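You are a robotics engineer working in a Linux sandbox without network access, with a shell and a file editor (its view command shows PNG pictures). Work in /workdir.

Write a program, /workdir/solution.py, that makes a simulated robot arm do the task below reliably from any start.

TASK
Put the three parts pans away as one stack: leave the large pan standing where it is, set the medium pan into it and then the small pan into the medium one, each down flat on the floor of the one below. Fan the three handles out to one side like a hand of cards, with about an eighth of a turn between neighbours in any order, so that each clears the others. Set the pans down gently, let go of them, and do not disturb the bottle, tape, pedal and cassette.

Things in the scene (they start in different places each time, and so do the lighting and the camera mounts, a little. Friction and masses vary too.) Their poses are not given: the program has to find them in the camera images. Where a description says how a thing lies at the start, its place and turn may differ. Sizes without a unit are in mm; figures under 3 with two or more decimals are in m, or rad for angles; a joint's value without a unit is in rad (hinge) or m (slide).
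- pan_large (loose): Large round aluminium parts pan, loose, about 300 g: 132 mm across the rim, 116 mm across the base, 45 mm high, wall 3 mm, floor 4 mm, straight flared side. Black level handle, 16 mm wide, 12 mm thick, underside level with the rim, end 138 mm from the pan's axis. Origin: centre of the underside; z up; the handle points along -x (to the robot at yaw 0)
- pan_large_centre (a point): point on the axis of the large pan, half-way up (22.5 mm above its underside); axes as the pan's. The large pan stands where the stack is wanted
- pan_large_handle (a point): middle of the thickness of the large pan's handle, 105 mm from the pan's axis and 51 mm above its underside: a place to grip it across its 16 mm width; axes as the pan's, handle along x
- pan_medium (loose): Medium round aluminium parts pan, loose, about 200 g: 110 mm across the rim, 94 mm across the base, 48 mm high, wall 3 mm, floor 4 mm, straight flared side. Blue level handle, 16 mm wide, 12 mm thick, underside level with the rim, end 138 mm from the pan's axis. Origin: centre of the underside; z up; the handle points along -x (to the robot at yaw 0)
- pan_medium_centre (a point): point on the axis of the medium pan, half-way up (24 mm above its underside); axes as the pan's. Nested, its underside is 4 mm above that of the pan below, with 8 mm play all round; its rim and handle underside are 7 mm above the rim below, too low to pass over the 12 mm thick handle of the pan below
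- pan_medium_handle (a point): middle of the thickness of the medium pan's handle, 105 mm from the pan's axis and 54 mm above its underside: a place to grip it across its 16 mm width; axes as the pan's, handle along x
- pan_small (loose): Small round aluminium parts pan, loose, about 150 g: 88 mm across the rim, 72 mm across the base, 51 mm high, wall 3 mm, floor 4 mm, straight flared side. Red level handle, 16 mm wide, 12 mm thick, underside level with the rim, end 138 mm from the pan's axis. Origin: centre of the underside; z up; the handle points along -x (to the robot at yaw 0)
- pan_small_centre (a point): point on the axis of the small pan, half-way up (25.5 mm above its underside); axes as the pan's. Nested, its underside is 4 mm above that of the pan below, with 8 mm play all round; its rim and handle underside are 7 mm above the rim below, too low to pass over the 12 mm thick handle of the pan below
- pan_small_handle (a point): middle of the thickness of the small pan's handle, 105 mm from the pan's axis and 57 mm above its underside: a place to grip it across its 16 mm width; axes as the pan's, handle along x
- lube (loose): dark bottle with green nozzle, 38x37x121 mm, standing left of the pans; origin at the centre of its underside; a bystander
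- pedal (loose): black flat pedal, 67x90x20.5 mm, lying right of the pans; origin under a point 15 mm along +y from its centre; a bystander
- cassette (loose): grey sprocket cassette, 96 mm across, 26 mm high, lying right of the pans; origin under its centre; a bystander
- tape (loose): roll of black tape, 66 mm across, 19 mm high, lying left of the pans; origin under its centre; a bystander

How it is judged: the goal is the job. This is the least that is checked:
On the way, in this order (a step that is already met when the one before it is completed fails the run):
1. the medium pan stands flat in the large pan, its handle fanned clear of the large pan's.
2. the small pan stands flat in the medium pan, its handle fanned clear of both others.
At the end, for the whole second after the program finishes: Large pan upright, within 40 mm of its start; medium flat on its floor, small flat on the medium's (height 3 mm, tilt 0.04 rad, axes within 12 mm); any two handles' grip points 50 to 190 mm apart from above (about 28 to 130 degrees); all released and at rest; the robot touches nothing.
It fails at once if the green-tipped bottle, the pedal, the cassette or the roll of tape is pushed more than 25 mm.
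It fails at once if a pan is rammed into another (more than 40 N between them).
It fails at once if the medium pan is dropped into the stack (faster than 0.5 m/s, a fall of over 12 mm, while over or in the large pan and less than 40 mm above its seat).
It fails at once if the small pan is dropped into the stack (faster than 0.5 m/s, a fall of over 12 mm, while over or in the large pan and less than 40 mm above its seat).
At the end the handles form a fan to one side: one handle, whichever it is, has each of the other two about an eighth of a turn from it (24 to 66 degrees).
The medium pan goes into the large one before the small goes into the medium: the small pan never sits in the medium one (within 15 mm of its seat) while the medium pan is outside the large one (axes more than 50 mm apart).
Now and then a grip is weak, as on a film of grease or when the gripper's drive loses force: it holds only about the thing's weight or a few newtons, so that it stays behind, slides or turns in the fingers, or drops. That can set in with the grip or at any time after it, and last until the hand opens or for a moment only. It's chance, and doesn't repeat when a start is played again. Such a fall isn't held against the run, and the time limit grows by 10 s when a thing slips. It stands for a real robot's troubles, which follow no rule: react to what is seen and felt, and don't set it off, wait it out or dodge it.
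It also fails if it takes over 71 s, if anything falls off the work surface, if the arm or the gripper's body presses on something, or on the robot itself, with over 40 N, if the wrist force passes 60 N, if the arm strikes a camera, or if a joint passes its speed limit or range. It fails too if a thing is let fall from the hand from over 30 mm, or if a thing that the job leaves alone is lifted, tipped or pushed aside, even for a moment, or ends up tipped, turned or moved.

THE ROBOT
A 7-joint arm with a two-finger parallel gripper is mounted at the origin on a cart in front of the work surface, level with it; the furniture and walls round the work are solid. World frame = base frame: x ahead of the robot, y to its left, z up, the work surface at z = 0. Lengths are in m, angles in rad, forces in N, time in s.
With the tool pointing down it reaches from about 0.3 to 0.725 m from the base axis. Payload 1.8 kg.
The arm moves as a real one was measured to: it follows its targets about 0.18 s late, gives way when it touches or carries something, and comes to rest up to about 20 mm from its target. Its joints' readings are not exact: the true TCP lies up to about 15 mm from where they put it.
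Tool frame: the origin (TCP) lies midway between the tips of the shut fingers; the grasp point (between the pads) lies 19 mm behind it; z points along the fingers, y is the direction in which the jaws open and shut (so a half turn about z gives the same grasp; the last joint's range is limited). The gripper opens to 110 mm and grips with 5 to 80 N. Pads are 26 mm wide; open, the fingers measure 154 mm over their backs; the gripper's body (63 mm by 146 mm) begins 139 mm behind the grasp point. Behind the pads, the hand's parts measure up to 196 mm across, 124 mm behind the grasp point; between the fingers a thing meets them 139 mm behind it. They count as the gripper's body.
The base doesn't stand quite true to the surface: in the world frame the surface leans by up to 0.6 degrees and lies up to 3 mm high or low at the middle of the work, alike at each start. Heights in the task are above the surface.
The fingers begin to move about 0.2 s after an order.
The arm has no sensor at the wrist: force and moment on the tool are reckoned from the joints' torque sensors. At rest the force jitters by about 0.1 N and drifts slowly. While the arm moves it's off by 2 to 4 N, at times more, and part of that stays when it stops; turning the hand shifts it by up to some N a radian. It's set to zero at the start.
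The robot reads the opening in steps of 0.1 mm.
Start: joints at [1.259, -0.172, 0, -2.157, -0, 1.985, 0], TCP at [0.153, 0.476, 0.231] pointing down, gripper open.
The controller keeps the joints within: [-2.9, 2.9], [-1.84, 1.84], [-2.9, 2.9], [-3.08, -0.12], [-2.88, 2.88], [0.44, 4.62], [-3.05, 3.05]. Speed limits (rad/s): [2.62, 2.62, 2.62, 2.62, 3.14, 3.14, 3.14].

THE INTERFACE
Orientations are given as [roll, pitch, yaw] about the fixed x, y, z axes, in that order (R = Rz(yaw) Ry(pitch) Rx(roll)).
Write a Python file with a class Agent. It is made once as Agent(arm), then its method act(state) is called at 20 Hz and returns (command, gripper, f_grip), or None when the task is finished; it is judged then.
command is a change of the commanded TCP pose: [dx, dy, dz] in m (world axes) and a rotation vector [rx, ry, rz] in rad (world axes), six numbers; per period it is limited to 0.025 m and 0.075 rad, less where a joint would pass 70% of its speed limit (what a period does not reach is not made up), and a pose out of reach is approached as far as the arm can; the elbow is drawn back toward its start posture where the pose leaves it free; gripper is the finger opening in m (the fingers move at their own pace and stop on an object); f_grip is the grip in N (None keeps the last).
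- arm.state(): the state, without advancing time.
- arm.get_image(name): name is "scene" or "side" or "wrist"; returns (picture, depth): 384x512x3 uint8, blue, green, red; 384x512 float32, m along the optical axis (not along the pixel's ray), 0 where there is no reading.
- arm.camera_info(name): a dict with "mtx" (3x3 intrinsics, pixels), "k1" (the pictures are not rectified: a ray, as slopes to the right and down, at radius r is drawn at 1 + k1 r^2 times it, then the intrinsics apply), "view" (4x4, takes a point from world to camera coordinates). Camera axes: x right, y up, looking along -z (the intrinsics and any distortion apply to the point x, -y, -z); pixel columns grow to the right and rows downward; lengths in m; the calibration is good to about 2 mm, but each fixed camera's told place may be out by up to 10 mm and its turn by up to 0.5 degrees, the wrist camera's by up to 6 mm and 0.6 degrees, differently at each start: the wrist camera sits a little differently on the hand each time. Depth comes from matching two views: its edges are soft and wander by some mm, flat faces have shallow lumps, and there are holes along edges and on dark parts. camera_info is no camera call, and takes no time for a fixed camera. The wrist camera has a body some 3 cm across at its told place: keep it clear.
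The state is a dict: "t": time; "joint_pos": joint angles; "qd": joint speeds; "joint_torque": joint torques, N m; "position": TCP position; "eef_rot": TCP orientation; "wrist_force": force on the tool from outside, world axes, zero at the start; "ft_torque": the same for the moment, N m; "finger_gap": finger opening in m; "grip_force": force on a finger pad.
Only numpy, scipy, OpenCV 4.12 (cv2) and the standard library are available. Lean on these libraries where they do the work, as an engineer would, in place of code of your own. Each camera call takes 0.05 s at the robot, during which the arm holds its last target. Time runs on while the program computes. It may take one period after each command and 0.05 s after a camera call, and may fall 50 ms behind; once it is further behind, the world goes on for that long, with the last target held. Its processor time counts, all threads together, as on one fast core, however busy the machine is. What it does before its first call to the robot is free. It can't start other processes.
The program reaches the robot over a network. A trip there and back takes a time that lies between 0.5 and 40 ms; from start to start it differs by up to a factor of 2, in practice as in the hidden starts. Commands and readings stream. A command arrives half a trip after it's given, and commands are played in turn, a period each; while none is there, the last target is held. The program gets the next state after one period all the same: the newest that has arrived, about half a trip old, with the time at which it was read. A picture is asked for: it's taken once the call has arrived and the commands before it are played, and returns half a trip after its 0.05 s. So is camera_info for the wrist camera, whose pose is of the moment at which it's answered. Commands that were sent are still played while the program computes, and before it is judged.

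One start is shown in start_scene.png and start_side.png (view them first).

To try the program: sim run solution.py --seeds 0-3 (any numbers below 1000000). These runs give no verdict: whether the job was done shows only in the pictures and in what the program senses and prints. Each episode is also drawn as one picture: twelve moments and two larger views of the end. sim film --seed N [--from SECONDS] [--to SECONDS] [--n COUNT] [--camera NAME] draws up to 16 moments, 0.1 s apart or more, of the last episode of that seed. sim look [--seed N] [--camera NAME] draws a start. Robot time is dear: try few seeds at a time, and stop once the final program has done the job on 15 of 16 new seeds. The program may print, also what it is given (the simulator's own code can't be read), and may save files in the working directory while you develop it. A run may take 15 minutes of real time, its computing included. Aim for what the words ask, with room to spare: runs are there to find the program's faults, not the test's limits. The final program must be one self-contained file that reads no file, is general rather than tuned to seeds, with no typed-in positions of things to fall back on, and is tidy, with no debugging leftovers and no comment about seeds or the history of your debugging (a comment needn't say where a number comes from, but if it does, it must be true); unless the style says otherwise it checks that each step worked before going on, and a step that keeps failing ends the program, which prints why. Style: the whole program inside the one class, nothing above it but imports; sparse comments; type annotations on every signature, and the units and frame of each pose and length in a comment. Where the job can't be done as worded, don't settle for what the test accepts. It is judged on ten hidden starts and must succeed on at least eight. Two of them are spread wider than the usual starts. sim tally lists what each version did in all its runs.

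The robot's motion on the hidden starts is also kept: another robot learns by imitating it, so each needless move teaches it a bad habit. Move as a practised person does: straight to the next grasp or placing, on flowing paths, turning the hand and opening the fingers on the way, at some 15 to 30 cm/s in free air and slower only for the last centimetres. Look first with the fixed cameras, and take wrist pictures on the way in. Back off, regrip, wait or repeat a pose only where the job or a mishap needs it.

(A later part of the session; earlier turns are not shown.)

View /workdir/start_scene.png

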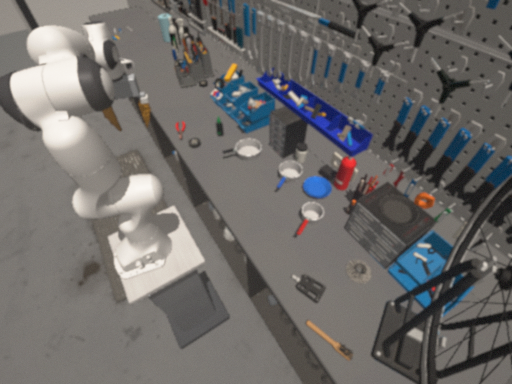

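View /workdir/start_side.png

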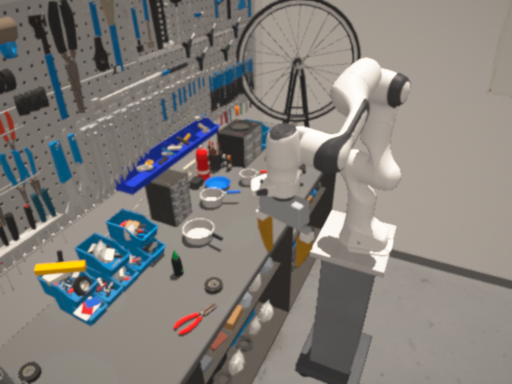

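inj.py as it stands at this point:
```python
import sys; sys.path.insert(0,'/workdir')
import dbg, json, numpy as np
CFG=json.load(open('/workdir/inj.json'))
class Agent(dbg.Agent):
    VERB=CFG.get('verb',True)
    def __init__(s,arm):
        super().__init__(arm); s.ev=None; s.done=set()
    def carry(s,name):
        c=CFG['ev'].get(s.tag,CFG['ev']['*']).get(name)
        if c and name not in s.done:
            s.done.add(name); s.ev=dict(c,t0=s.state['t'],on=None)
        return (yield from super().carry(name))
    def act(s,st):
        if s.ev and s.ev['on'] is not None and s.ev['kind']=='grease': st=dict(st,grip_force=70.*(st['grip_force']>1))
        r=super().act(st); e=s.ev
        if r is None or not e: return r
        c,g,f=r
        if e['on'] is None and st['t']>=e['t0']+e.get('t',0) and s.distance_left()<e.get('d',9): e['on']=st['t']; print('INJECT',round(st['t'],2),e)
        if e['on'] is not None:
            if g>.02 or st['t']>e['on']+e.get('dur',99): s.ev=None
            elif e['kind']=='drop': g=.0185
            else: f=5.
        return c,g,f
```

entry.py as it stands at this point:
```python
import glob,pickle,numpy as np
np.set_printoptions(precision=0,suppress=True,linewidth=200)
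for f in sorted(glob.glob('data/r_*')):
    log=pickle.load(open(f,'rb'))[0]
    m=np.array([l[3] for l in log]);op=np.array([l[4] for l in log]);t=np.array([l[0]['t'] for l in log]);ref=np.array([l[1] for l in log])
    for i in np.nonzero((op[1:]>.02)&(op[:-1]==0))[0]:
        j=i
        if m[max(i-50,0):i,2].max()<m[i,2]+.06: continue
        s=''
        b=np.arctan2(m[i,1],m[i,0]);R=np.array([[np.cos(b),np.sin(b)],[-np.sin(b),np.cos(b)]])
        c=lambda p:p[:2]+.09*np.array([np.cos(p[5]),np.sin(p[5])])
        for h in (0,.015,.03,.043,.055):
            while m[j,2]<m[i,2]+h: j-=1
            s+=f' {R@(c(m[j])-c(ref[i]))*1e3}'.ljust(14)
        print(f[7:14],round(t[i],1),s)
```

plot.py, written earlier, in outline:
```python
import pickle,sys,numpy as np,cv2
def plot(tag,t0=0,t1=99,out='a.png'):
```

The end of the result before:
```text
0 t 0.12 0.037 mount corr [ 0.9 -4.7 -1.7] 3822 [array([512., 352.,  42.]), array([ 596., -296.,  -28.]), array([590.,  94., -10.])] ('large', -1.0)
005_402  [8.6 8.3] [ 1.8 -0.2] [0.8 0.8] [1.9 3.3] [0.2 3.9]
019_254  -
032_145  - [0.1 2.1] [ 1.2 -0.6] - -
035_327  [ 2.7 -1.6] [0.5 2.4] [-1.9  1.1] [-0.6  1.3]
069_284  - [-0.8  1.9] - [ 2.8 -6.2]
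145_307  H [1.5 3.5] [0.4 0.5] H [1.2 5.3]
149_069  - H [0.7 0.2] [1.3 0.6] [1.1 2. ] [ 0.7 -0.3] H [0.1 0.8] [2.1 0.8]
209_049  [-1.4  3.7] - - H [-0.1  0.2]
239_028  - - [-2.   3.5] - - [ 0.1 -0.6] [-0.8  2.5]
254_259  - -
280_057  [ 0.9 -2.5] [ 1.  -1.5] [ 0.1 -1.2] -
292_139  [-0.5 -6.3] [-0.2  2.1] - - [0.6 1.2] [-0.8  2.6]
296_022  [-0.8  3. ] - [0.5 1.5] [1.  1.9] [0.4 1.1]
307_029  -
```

```bash
cd /workdir; rm data/r_*; cat > inj.json <<'E'
{"verb":false,"ev":{"*":{},
"254_259":{"medium":{"kind":"grease","d":0.22},"small":{"kind":"weak","d":0.07}},
"145_307":{"medium":{"kind":"weak","d":0.1},"small":{"kind":"weak","d":0.015}},
"239_028":{"medium":{"kind":"weak","t":1.45},"small":{"kind":"weak","t":0.5}}}}
E
sim run inj.py --seeds 5,12,13,15 | cut -c1-170; python3 entry.py
```

```text
seed 5: ran (30.72 s, 0.38 s of it while the program computed)
  peaks (forces smoothed over 0.04 s; joint_speed as a share of its limit): {'wrist_N': 7.43, 'joint_speed': 0.62}
  printed:
    {'large': array([ 482., -254.,   -8.]), 'medium': array([656.,  28., -20.]), 'small': array([542., 259., -34.])}
    INJECT 5.5 {'kind': 'grease', 'd': 0.22, 't0': 4.05, 'on': 5.5}
    5.7 s: the medium pan is slipping
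    8.9 s: the medium pan has to be gripped anew
    13.1 s: medium pan nested, 3.4 mm off centre, tilt 0.004 rad, -0.1 mm from its seat, handle gaps [44.] degrees
    17.4 s: the small pan is slipping
    INJECT 17.43 {'kind': 'weak', 'd': 0.07, 't0': 17.1833, 'on': 17.4333}
    18.1 s: the small pan has to be gripped anew
    23.8 s: small pan nested, 7.9 mm off centre, tilt 0.008 rad, -0.1 mm from its seat, handle gaps [46. 45.] degrees
    29.4 s: done, the large pan 4 mm from its start
    id 254_259
seed 12: ran (17.12 s, 0.12 s of it while the program computed)
  peaks (forces smoothed over 0.04 s; joint_speed as a share of its limit): {'wrist_N': 4.23, 'joint_speed': 0.4}
  printed:
    {'large': array([ 536., -149.,    0.]), 'medium': array([458., 349., -34.]), 'small': array([617.,  70.,  12.])}
    8.8 s: medium pan nested, 3.8 mm off centre, tilt 0.004 rad, -0.1 mm from its seat, handle gaps [47.] degrees
    15.2 s: small pan nested, 1.9 mm off centre, tilt 0.003 rad, -0.1 mm from its seat, handle gaps [47. 44.] degrees
    15.8 s: done, the large pan 5 mm from its start
    id 149_069
seed 13: ran (30.49 s, 0.47 s of it while the program computed)
  peaks (forces smoothed over 0.04 s; joint_speed as a share of its limit): {'wrist_N': 11.83, 'joint_speed': 0.62}
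  printed:
    {'large': array([ 626., -239.,  -40.]), 'medium': array([596., 244., -64.]), 'small': array([590.,  28.,  40.])}
    INJECT 5.95 {'kind': 'weak', 't': 1.45, 't0': 4.3917, 'on': 5.95}
    6.0 s: the medium pan is slipping
    8.5 s: the medium pan has to be gripped anew
    10.7 s: the medium pan is not where it was expected
    18.2 s: medium pan nested, 4.5 mm off centre, tilt 0.002 rad, -0.0 mm from its seat, handle gaps [44.] degrees
    INJECT 21.24 {'kind': 'weak', 't': 0.5, 't0': 20.7417, 'on': 21.2417}
    21.4 s: the small pan is slipping
    24.0 s: the small pan has to be gripped anew
    28.6 s: small pan nested, 1.8 mm off centre, tilt 0.005 rad, -0.1 mm from its seat, handle gaps [45. 44.] degrees
    29.2 s: done, the large pan 2 mm from its start
    id 239_028
seed 15: ran (29.03 s, 0.58 s of it while the program computed)
  peaks (forces smoothed over 0.04 s; joint_speed as a share of its limit): {'wrist_N': 5.7, 'joint_speed': 0.53}
  printed:
    {'large': array([524., 145.,   2.]), 'medium': array([ 605., -218.,   -4.]), 'small': array([521., 307.,  40.])}
    INJECT 6.12 {'kind': 'weak', 'd': 0.1, 't0': 4.625, 'on': 6.125}
    6.3 s: the medium pan is slipping
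    8.8 s: the medium pan has to be gripped anew
    11.6 s: the medium pan is not where it was expected
    15.6 s: the medium pan is slipping
    20.0 s: medium pan nested, 6.6 mm off centre, tilt 0.003 rad, -0.1 mm from its seat, handle gaps [44.] degrees
    INJECT 23.82 {'kind': 'weak', 'd': 0.015, 't0': 22.0667, 'on': 23.8167}
    23.9 s: the small pan is slipping
    26.4 s: the small pan has to be gripped anew
    26.7 s: small pan nested, 2.5 mm off centre, tilt 0.008 rad, +0.4 mm from its seat, handle gaps [47. 42.] degrees
    27.7 s: done, the large pan 14 mm from its start
    id 145_307
seed 5 drawn, picture: /workdir/pics/film_34_5.png
seed 12 drawn, picture: /workdir/pics/film_34_12.png
seed 13 drawn, picture: /workdir/pics/film_34_13.png
seed 15 drawn, picture: /workdir/pics/film_34_15.png
4 run
145_307 8.4  [-1. -4.]     [ 7. -7.]     [12. -8.]     [15. -9.]     [ 18. -12.]  
145_307 19.3  [2. 1.]       [3. 0.]       [3. 3.]       [2. 4.]       [0. 4.]      
145_307 26.0  [-0.  5.]     [-0.  8.]     [ 1. 13.]     [ 1. 19.]     [ 1. 25.]    
149_069 8.1  [ 1. -1.]     [ 7. -0.]     [10. -0.]     [10. -2.]     [ 9. -2.]    
149_069 14.5  [-0. -1.]     [-1. -1.]     [-2.  1.]     [-4.  2.]     [-8.  0.]    
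239_028 8.1  [-1. -3.]     [ 3. -0.]     [8. 2.]       [12.  4.]     [14.  5.]    
239_028 17.4  [-0. -0.]     [-2. -0.]     [-2.  2.]     [-1.  3.]     [-3.  2.]    
239_028 23.7  [-2.  0.]     [ 8. 12.]     [16. 21.]     [22. 28.]     [29. 32.]    
239_028 27.9  [0. 0.]       [2. 1.]       [-3.  3.]     [-4. -1.]     [-3. -3.]    
254_259 8.6  [5. 2.]       [20. 21.]     [31. 37.]     [41. 51.]     [50. 63.]    
254_259 12.4  [1. 1.]       [4. 1.]       [0. 2.]       [-1. -4.]     [ 0. -6.]    
254_259 17.6  [ 6. -2.]     [-6.  0.]     [-10.   3.]   [-11.   3.]   [-11.  -5.]  
254_259 23.1  [2. 0.]       [ 5. -2.]     [ 5. -0.]     [2. 2.]       [2. 2.]      
254_259 28.1  [-0. -0.]     [ -7. -68.]   [ -7. -67.]   [ -7. -67.]   [ -9. -68.]
```

```bash
cd /workdir; python3 -c "
from plot import *
pics('239_028',5.9,14.5,'a.png');pics('145_307',6.2,16,'b.png');plot('149_069',out='c.png')"
```

View /workdir/a.png

View /workdir/b.png

View /workdir/c.png

View /workdir/pics/film_34_5.png

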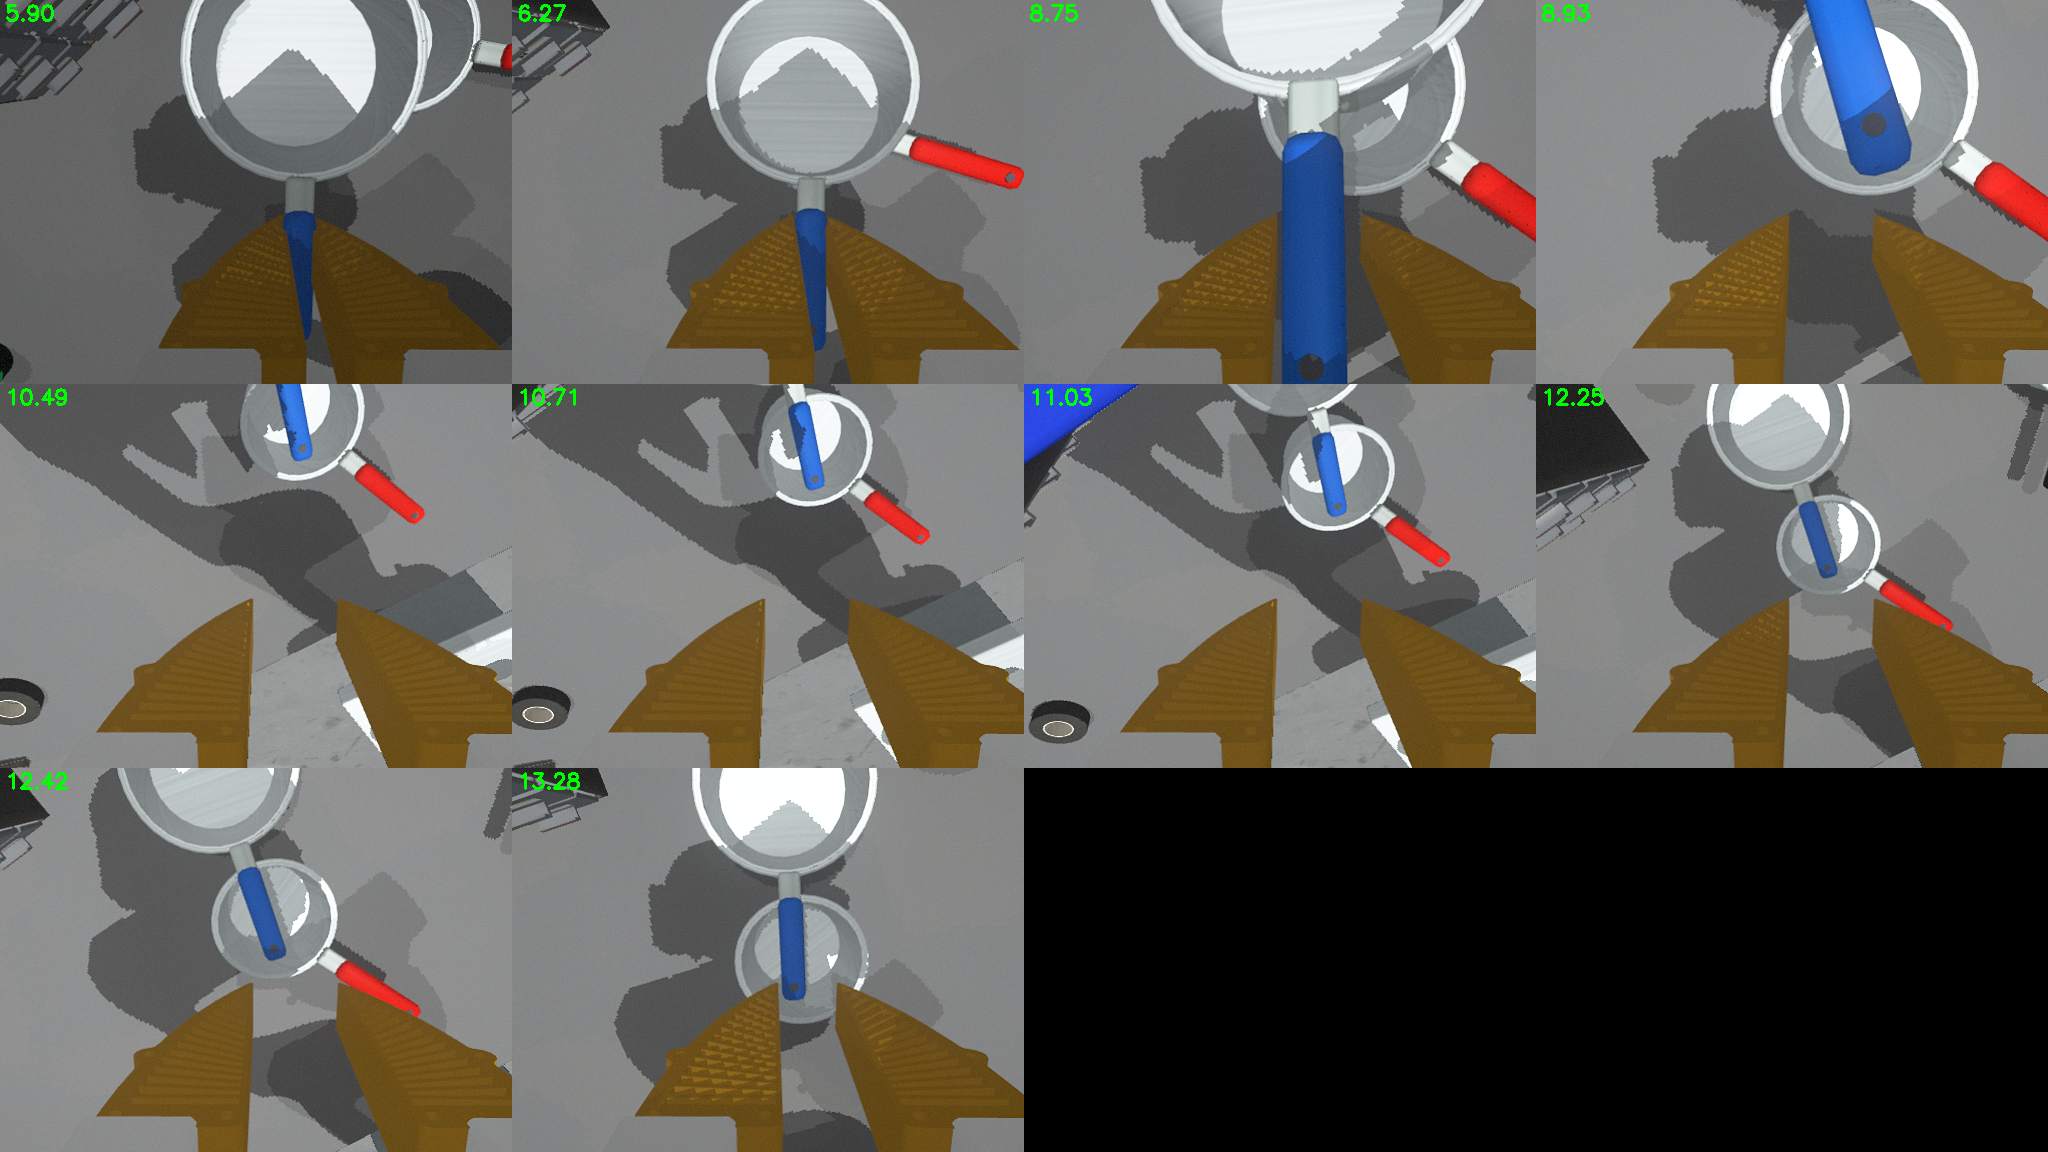

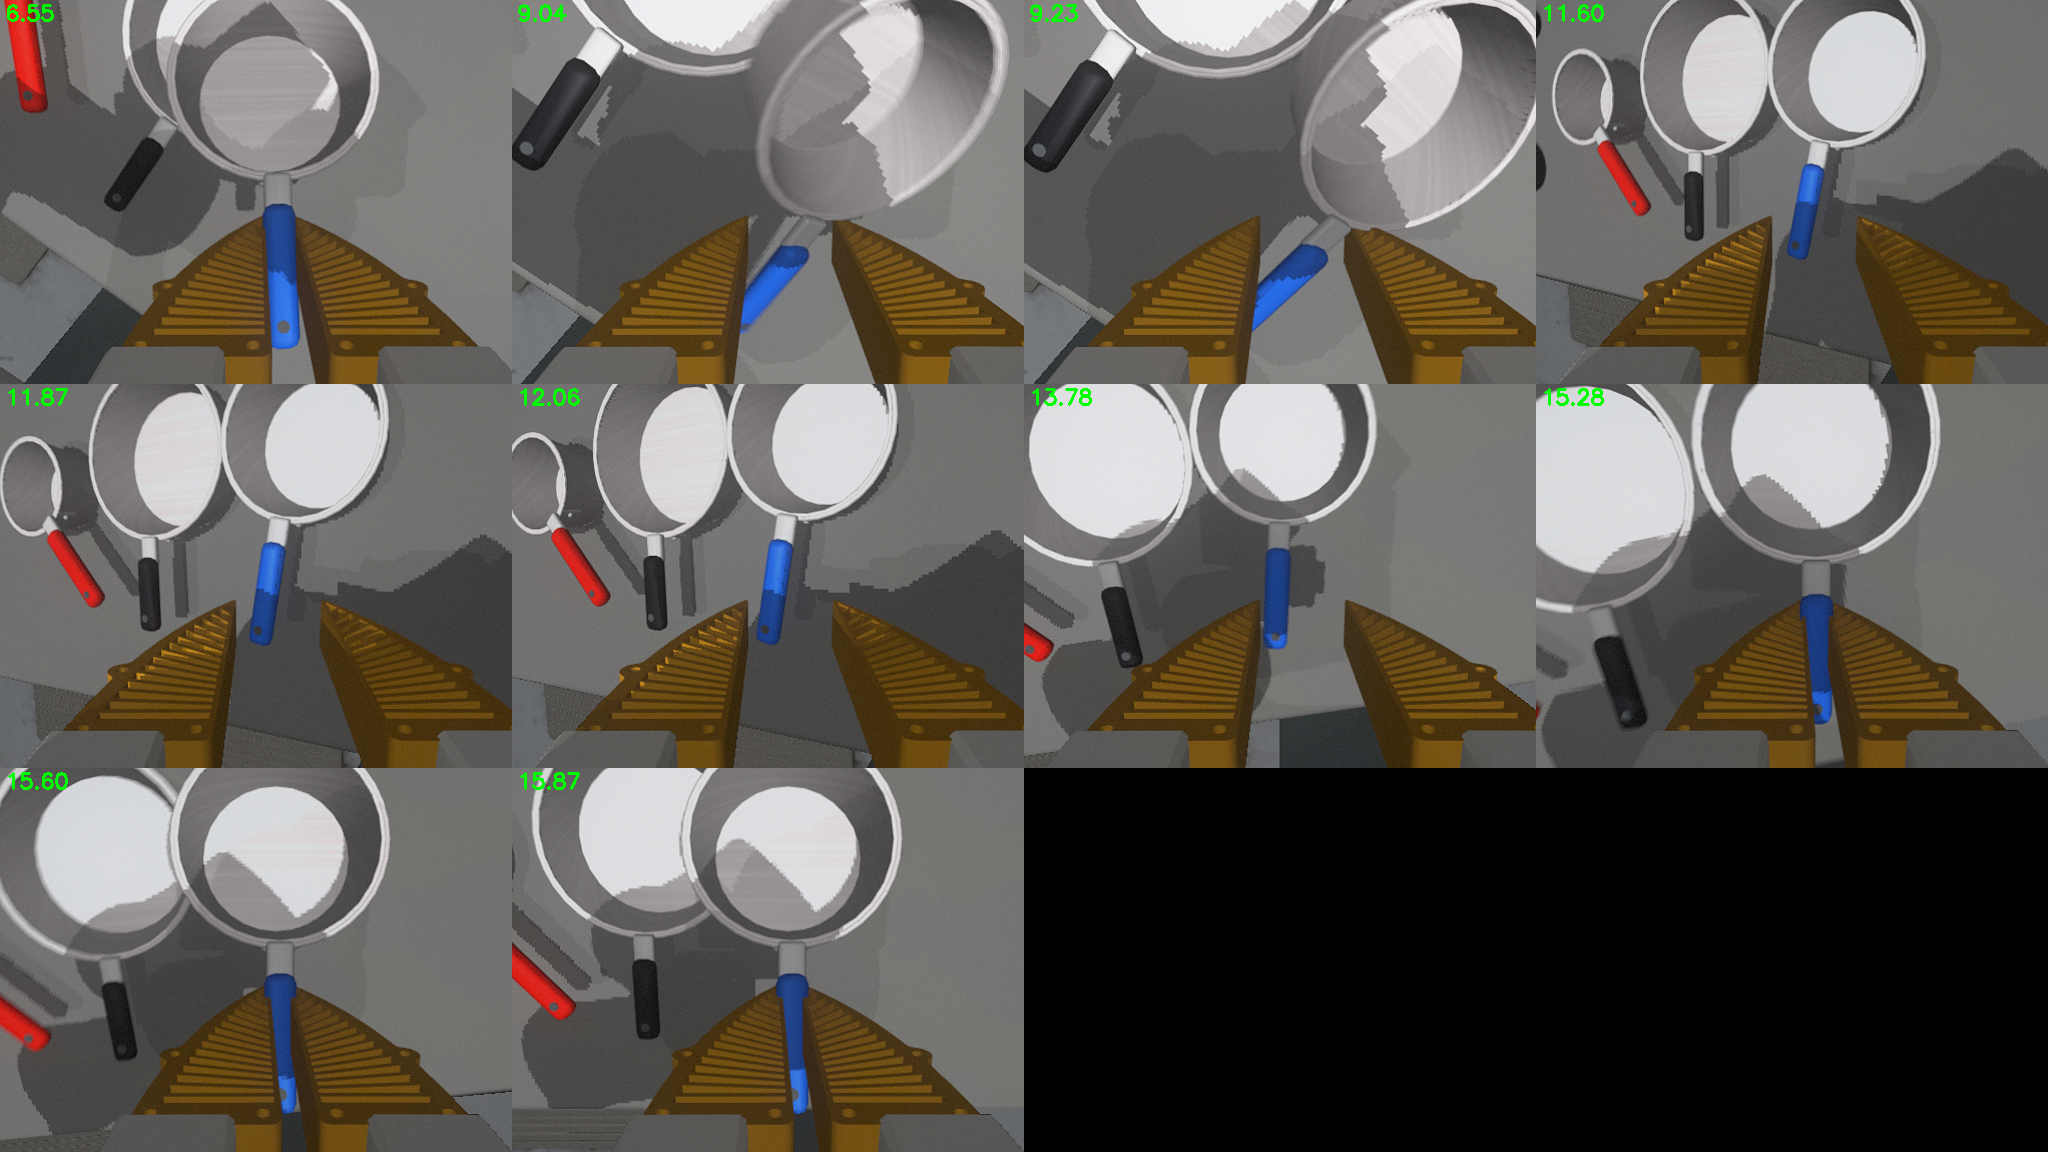

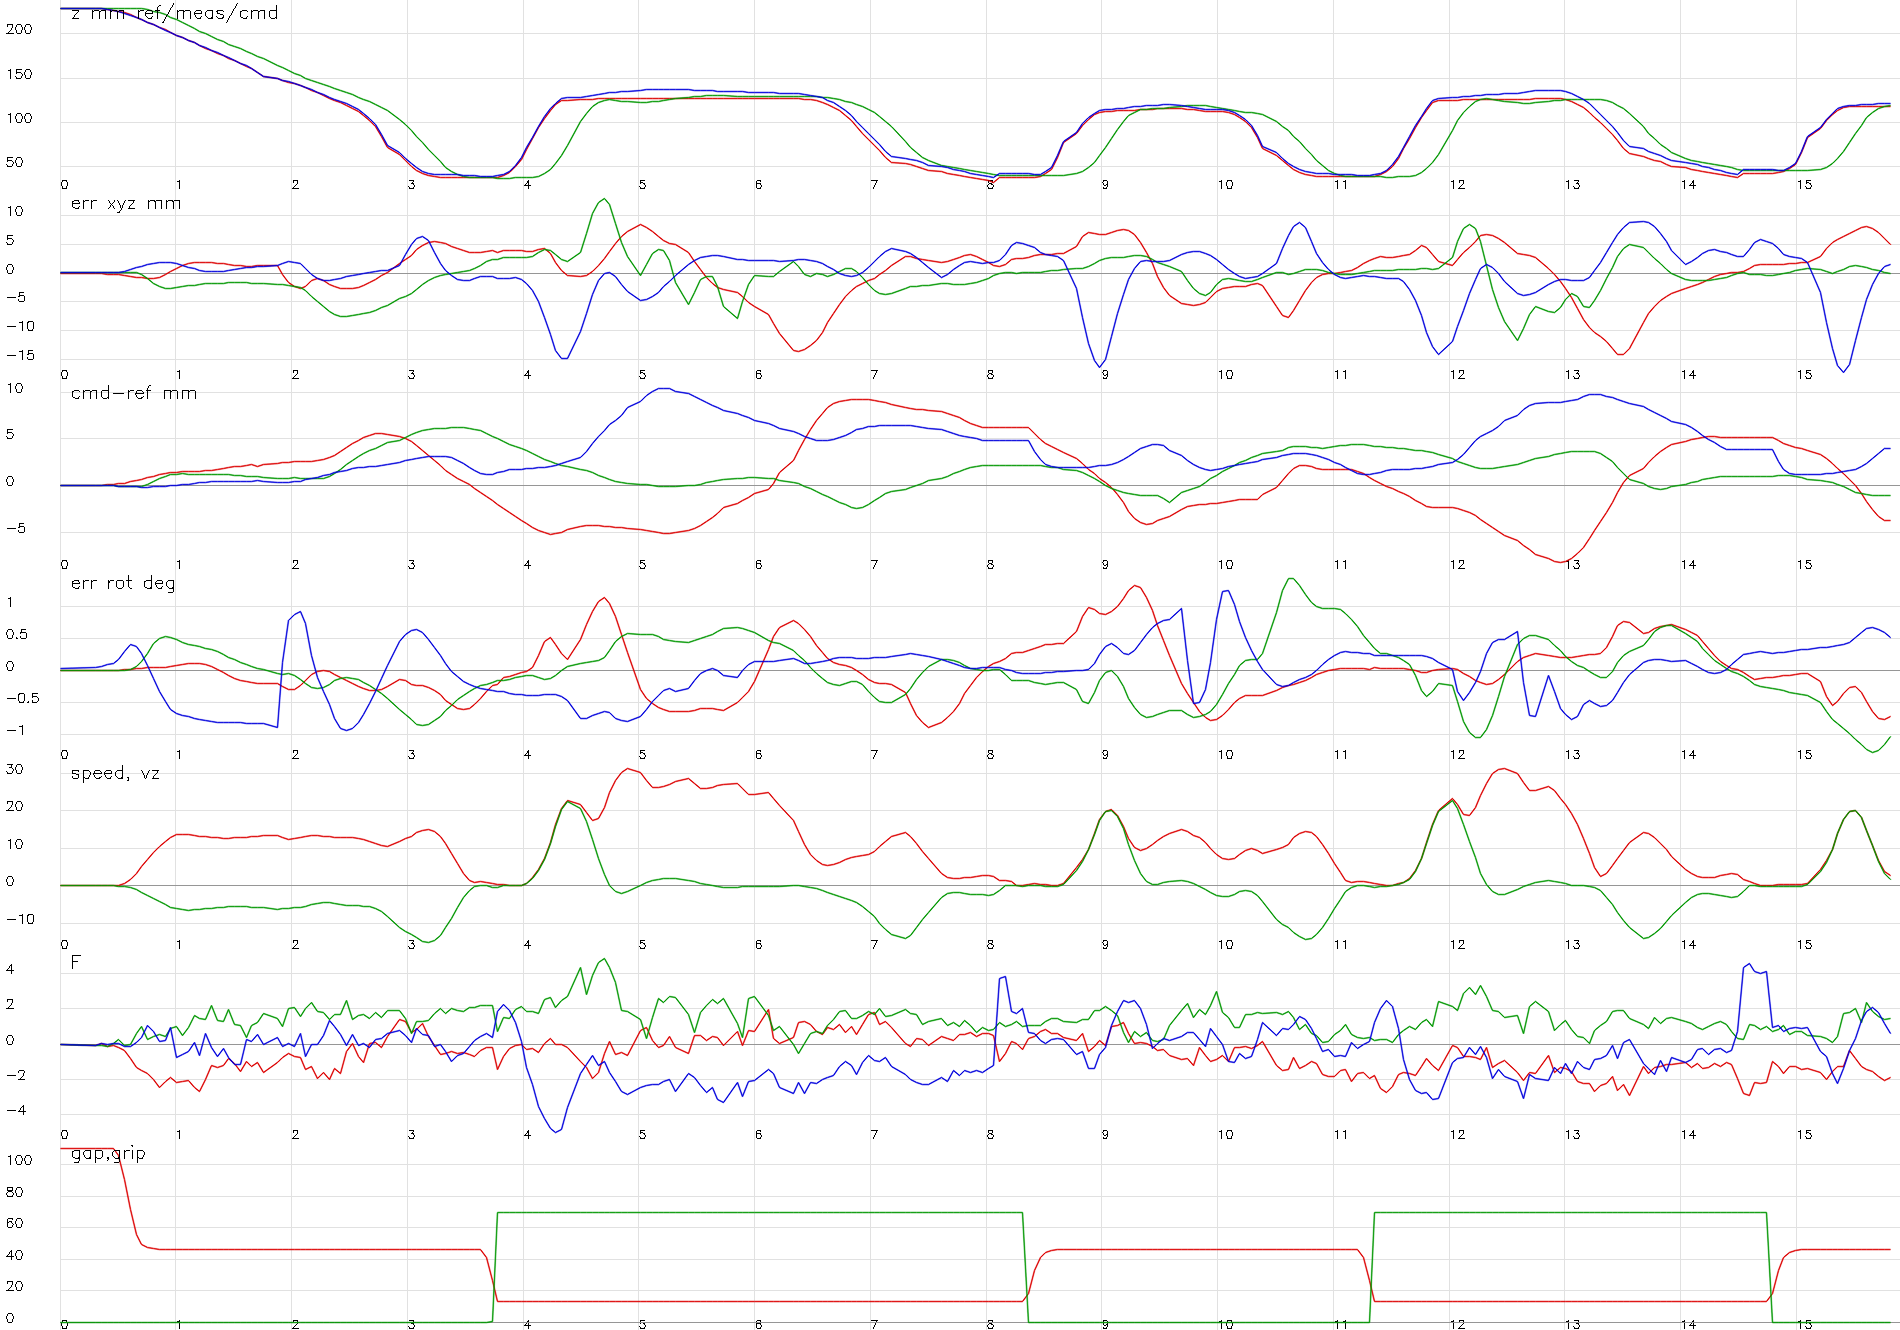

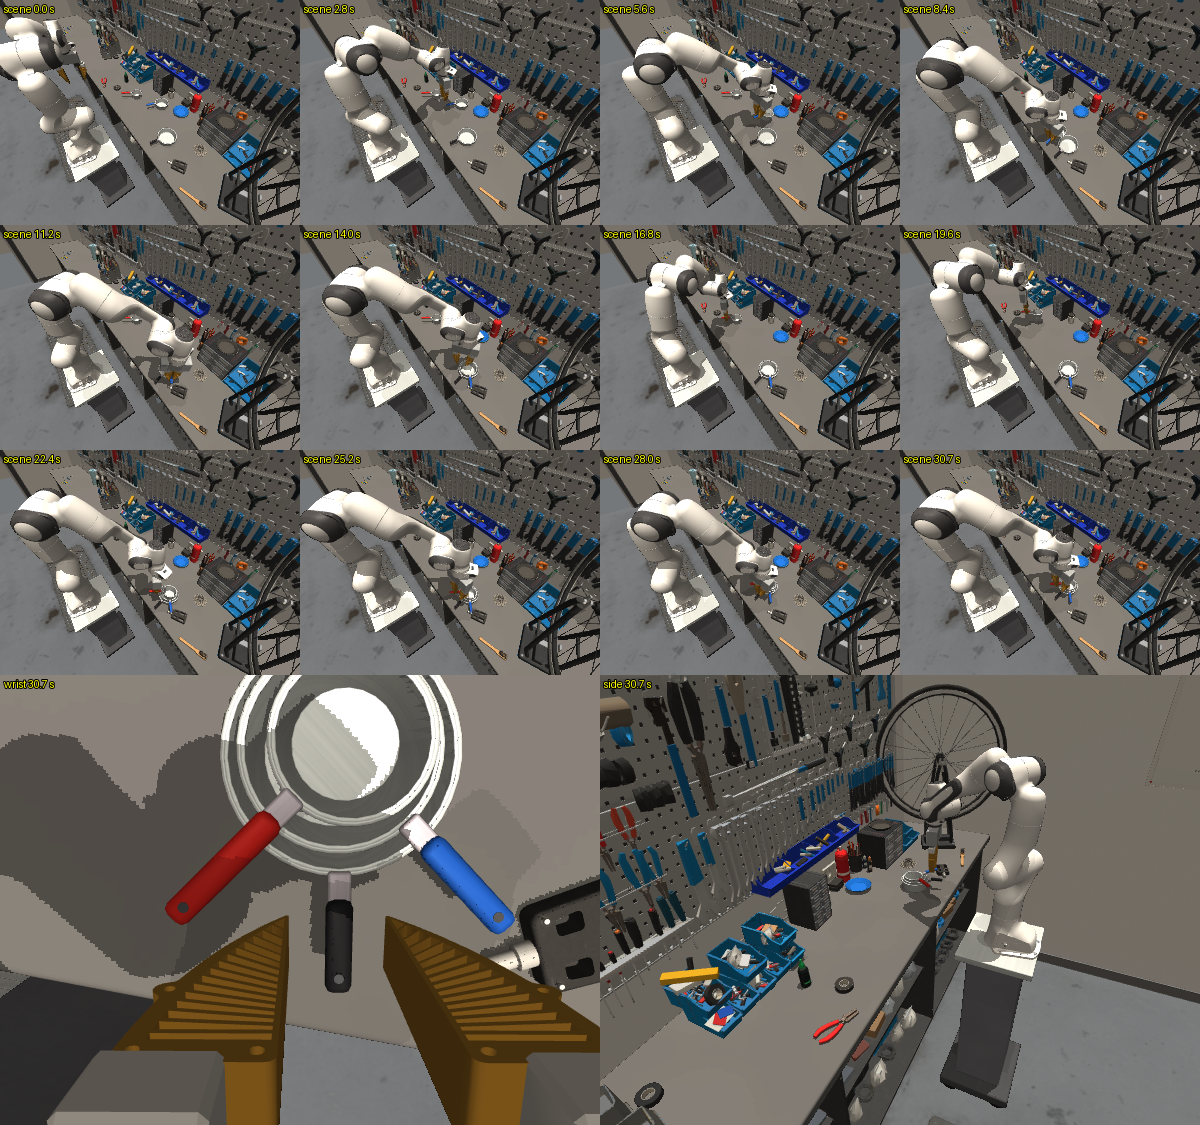

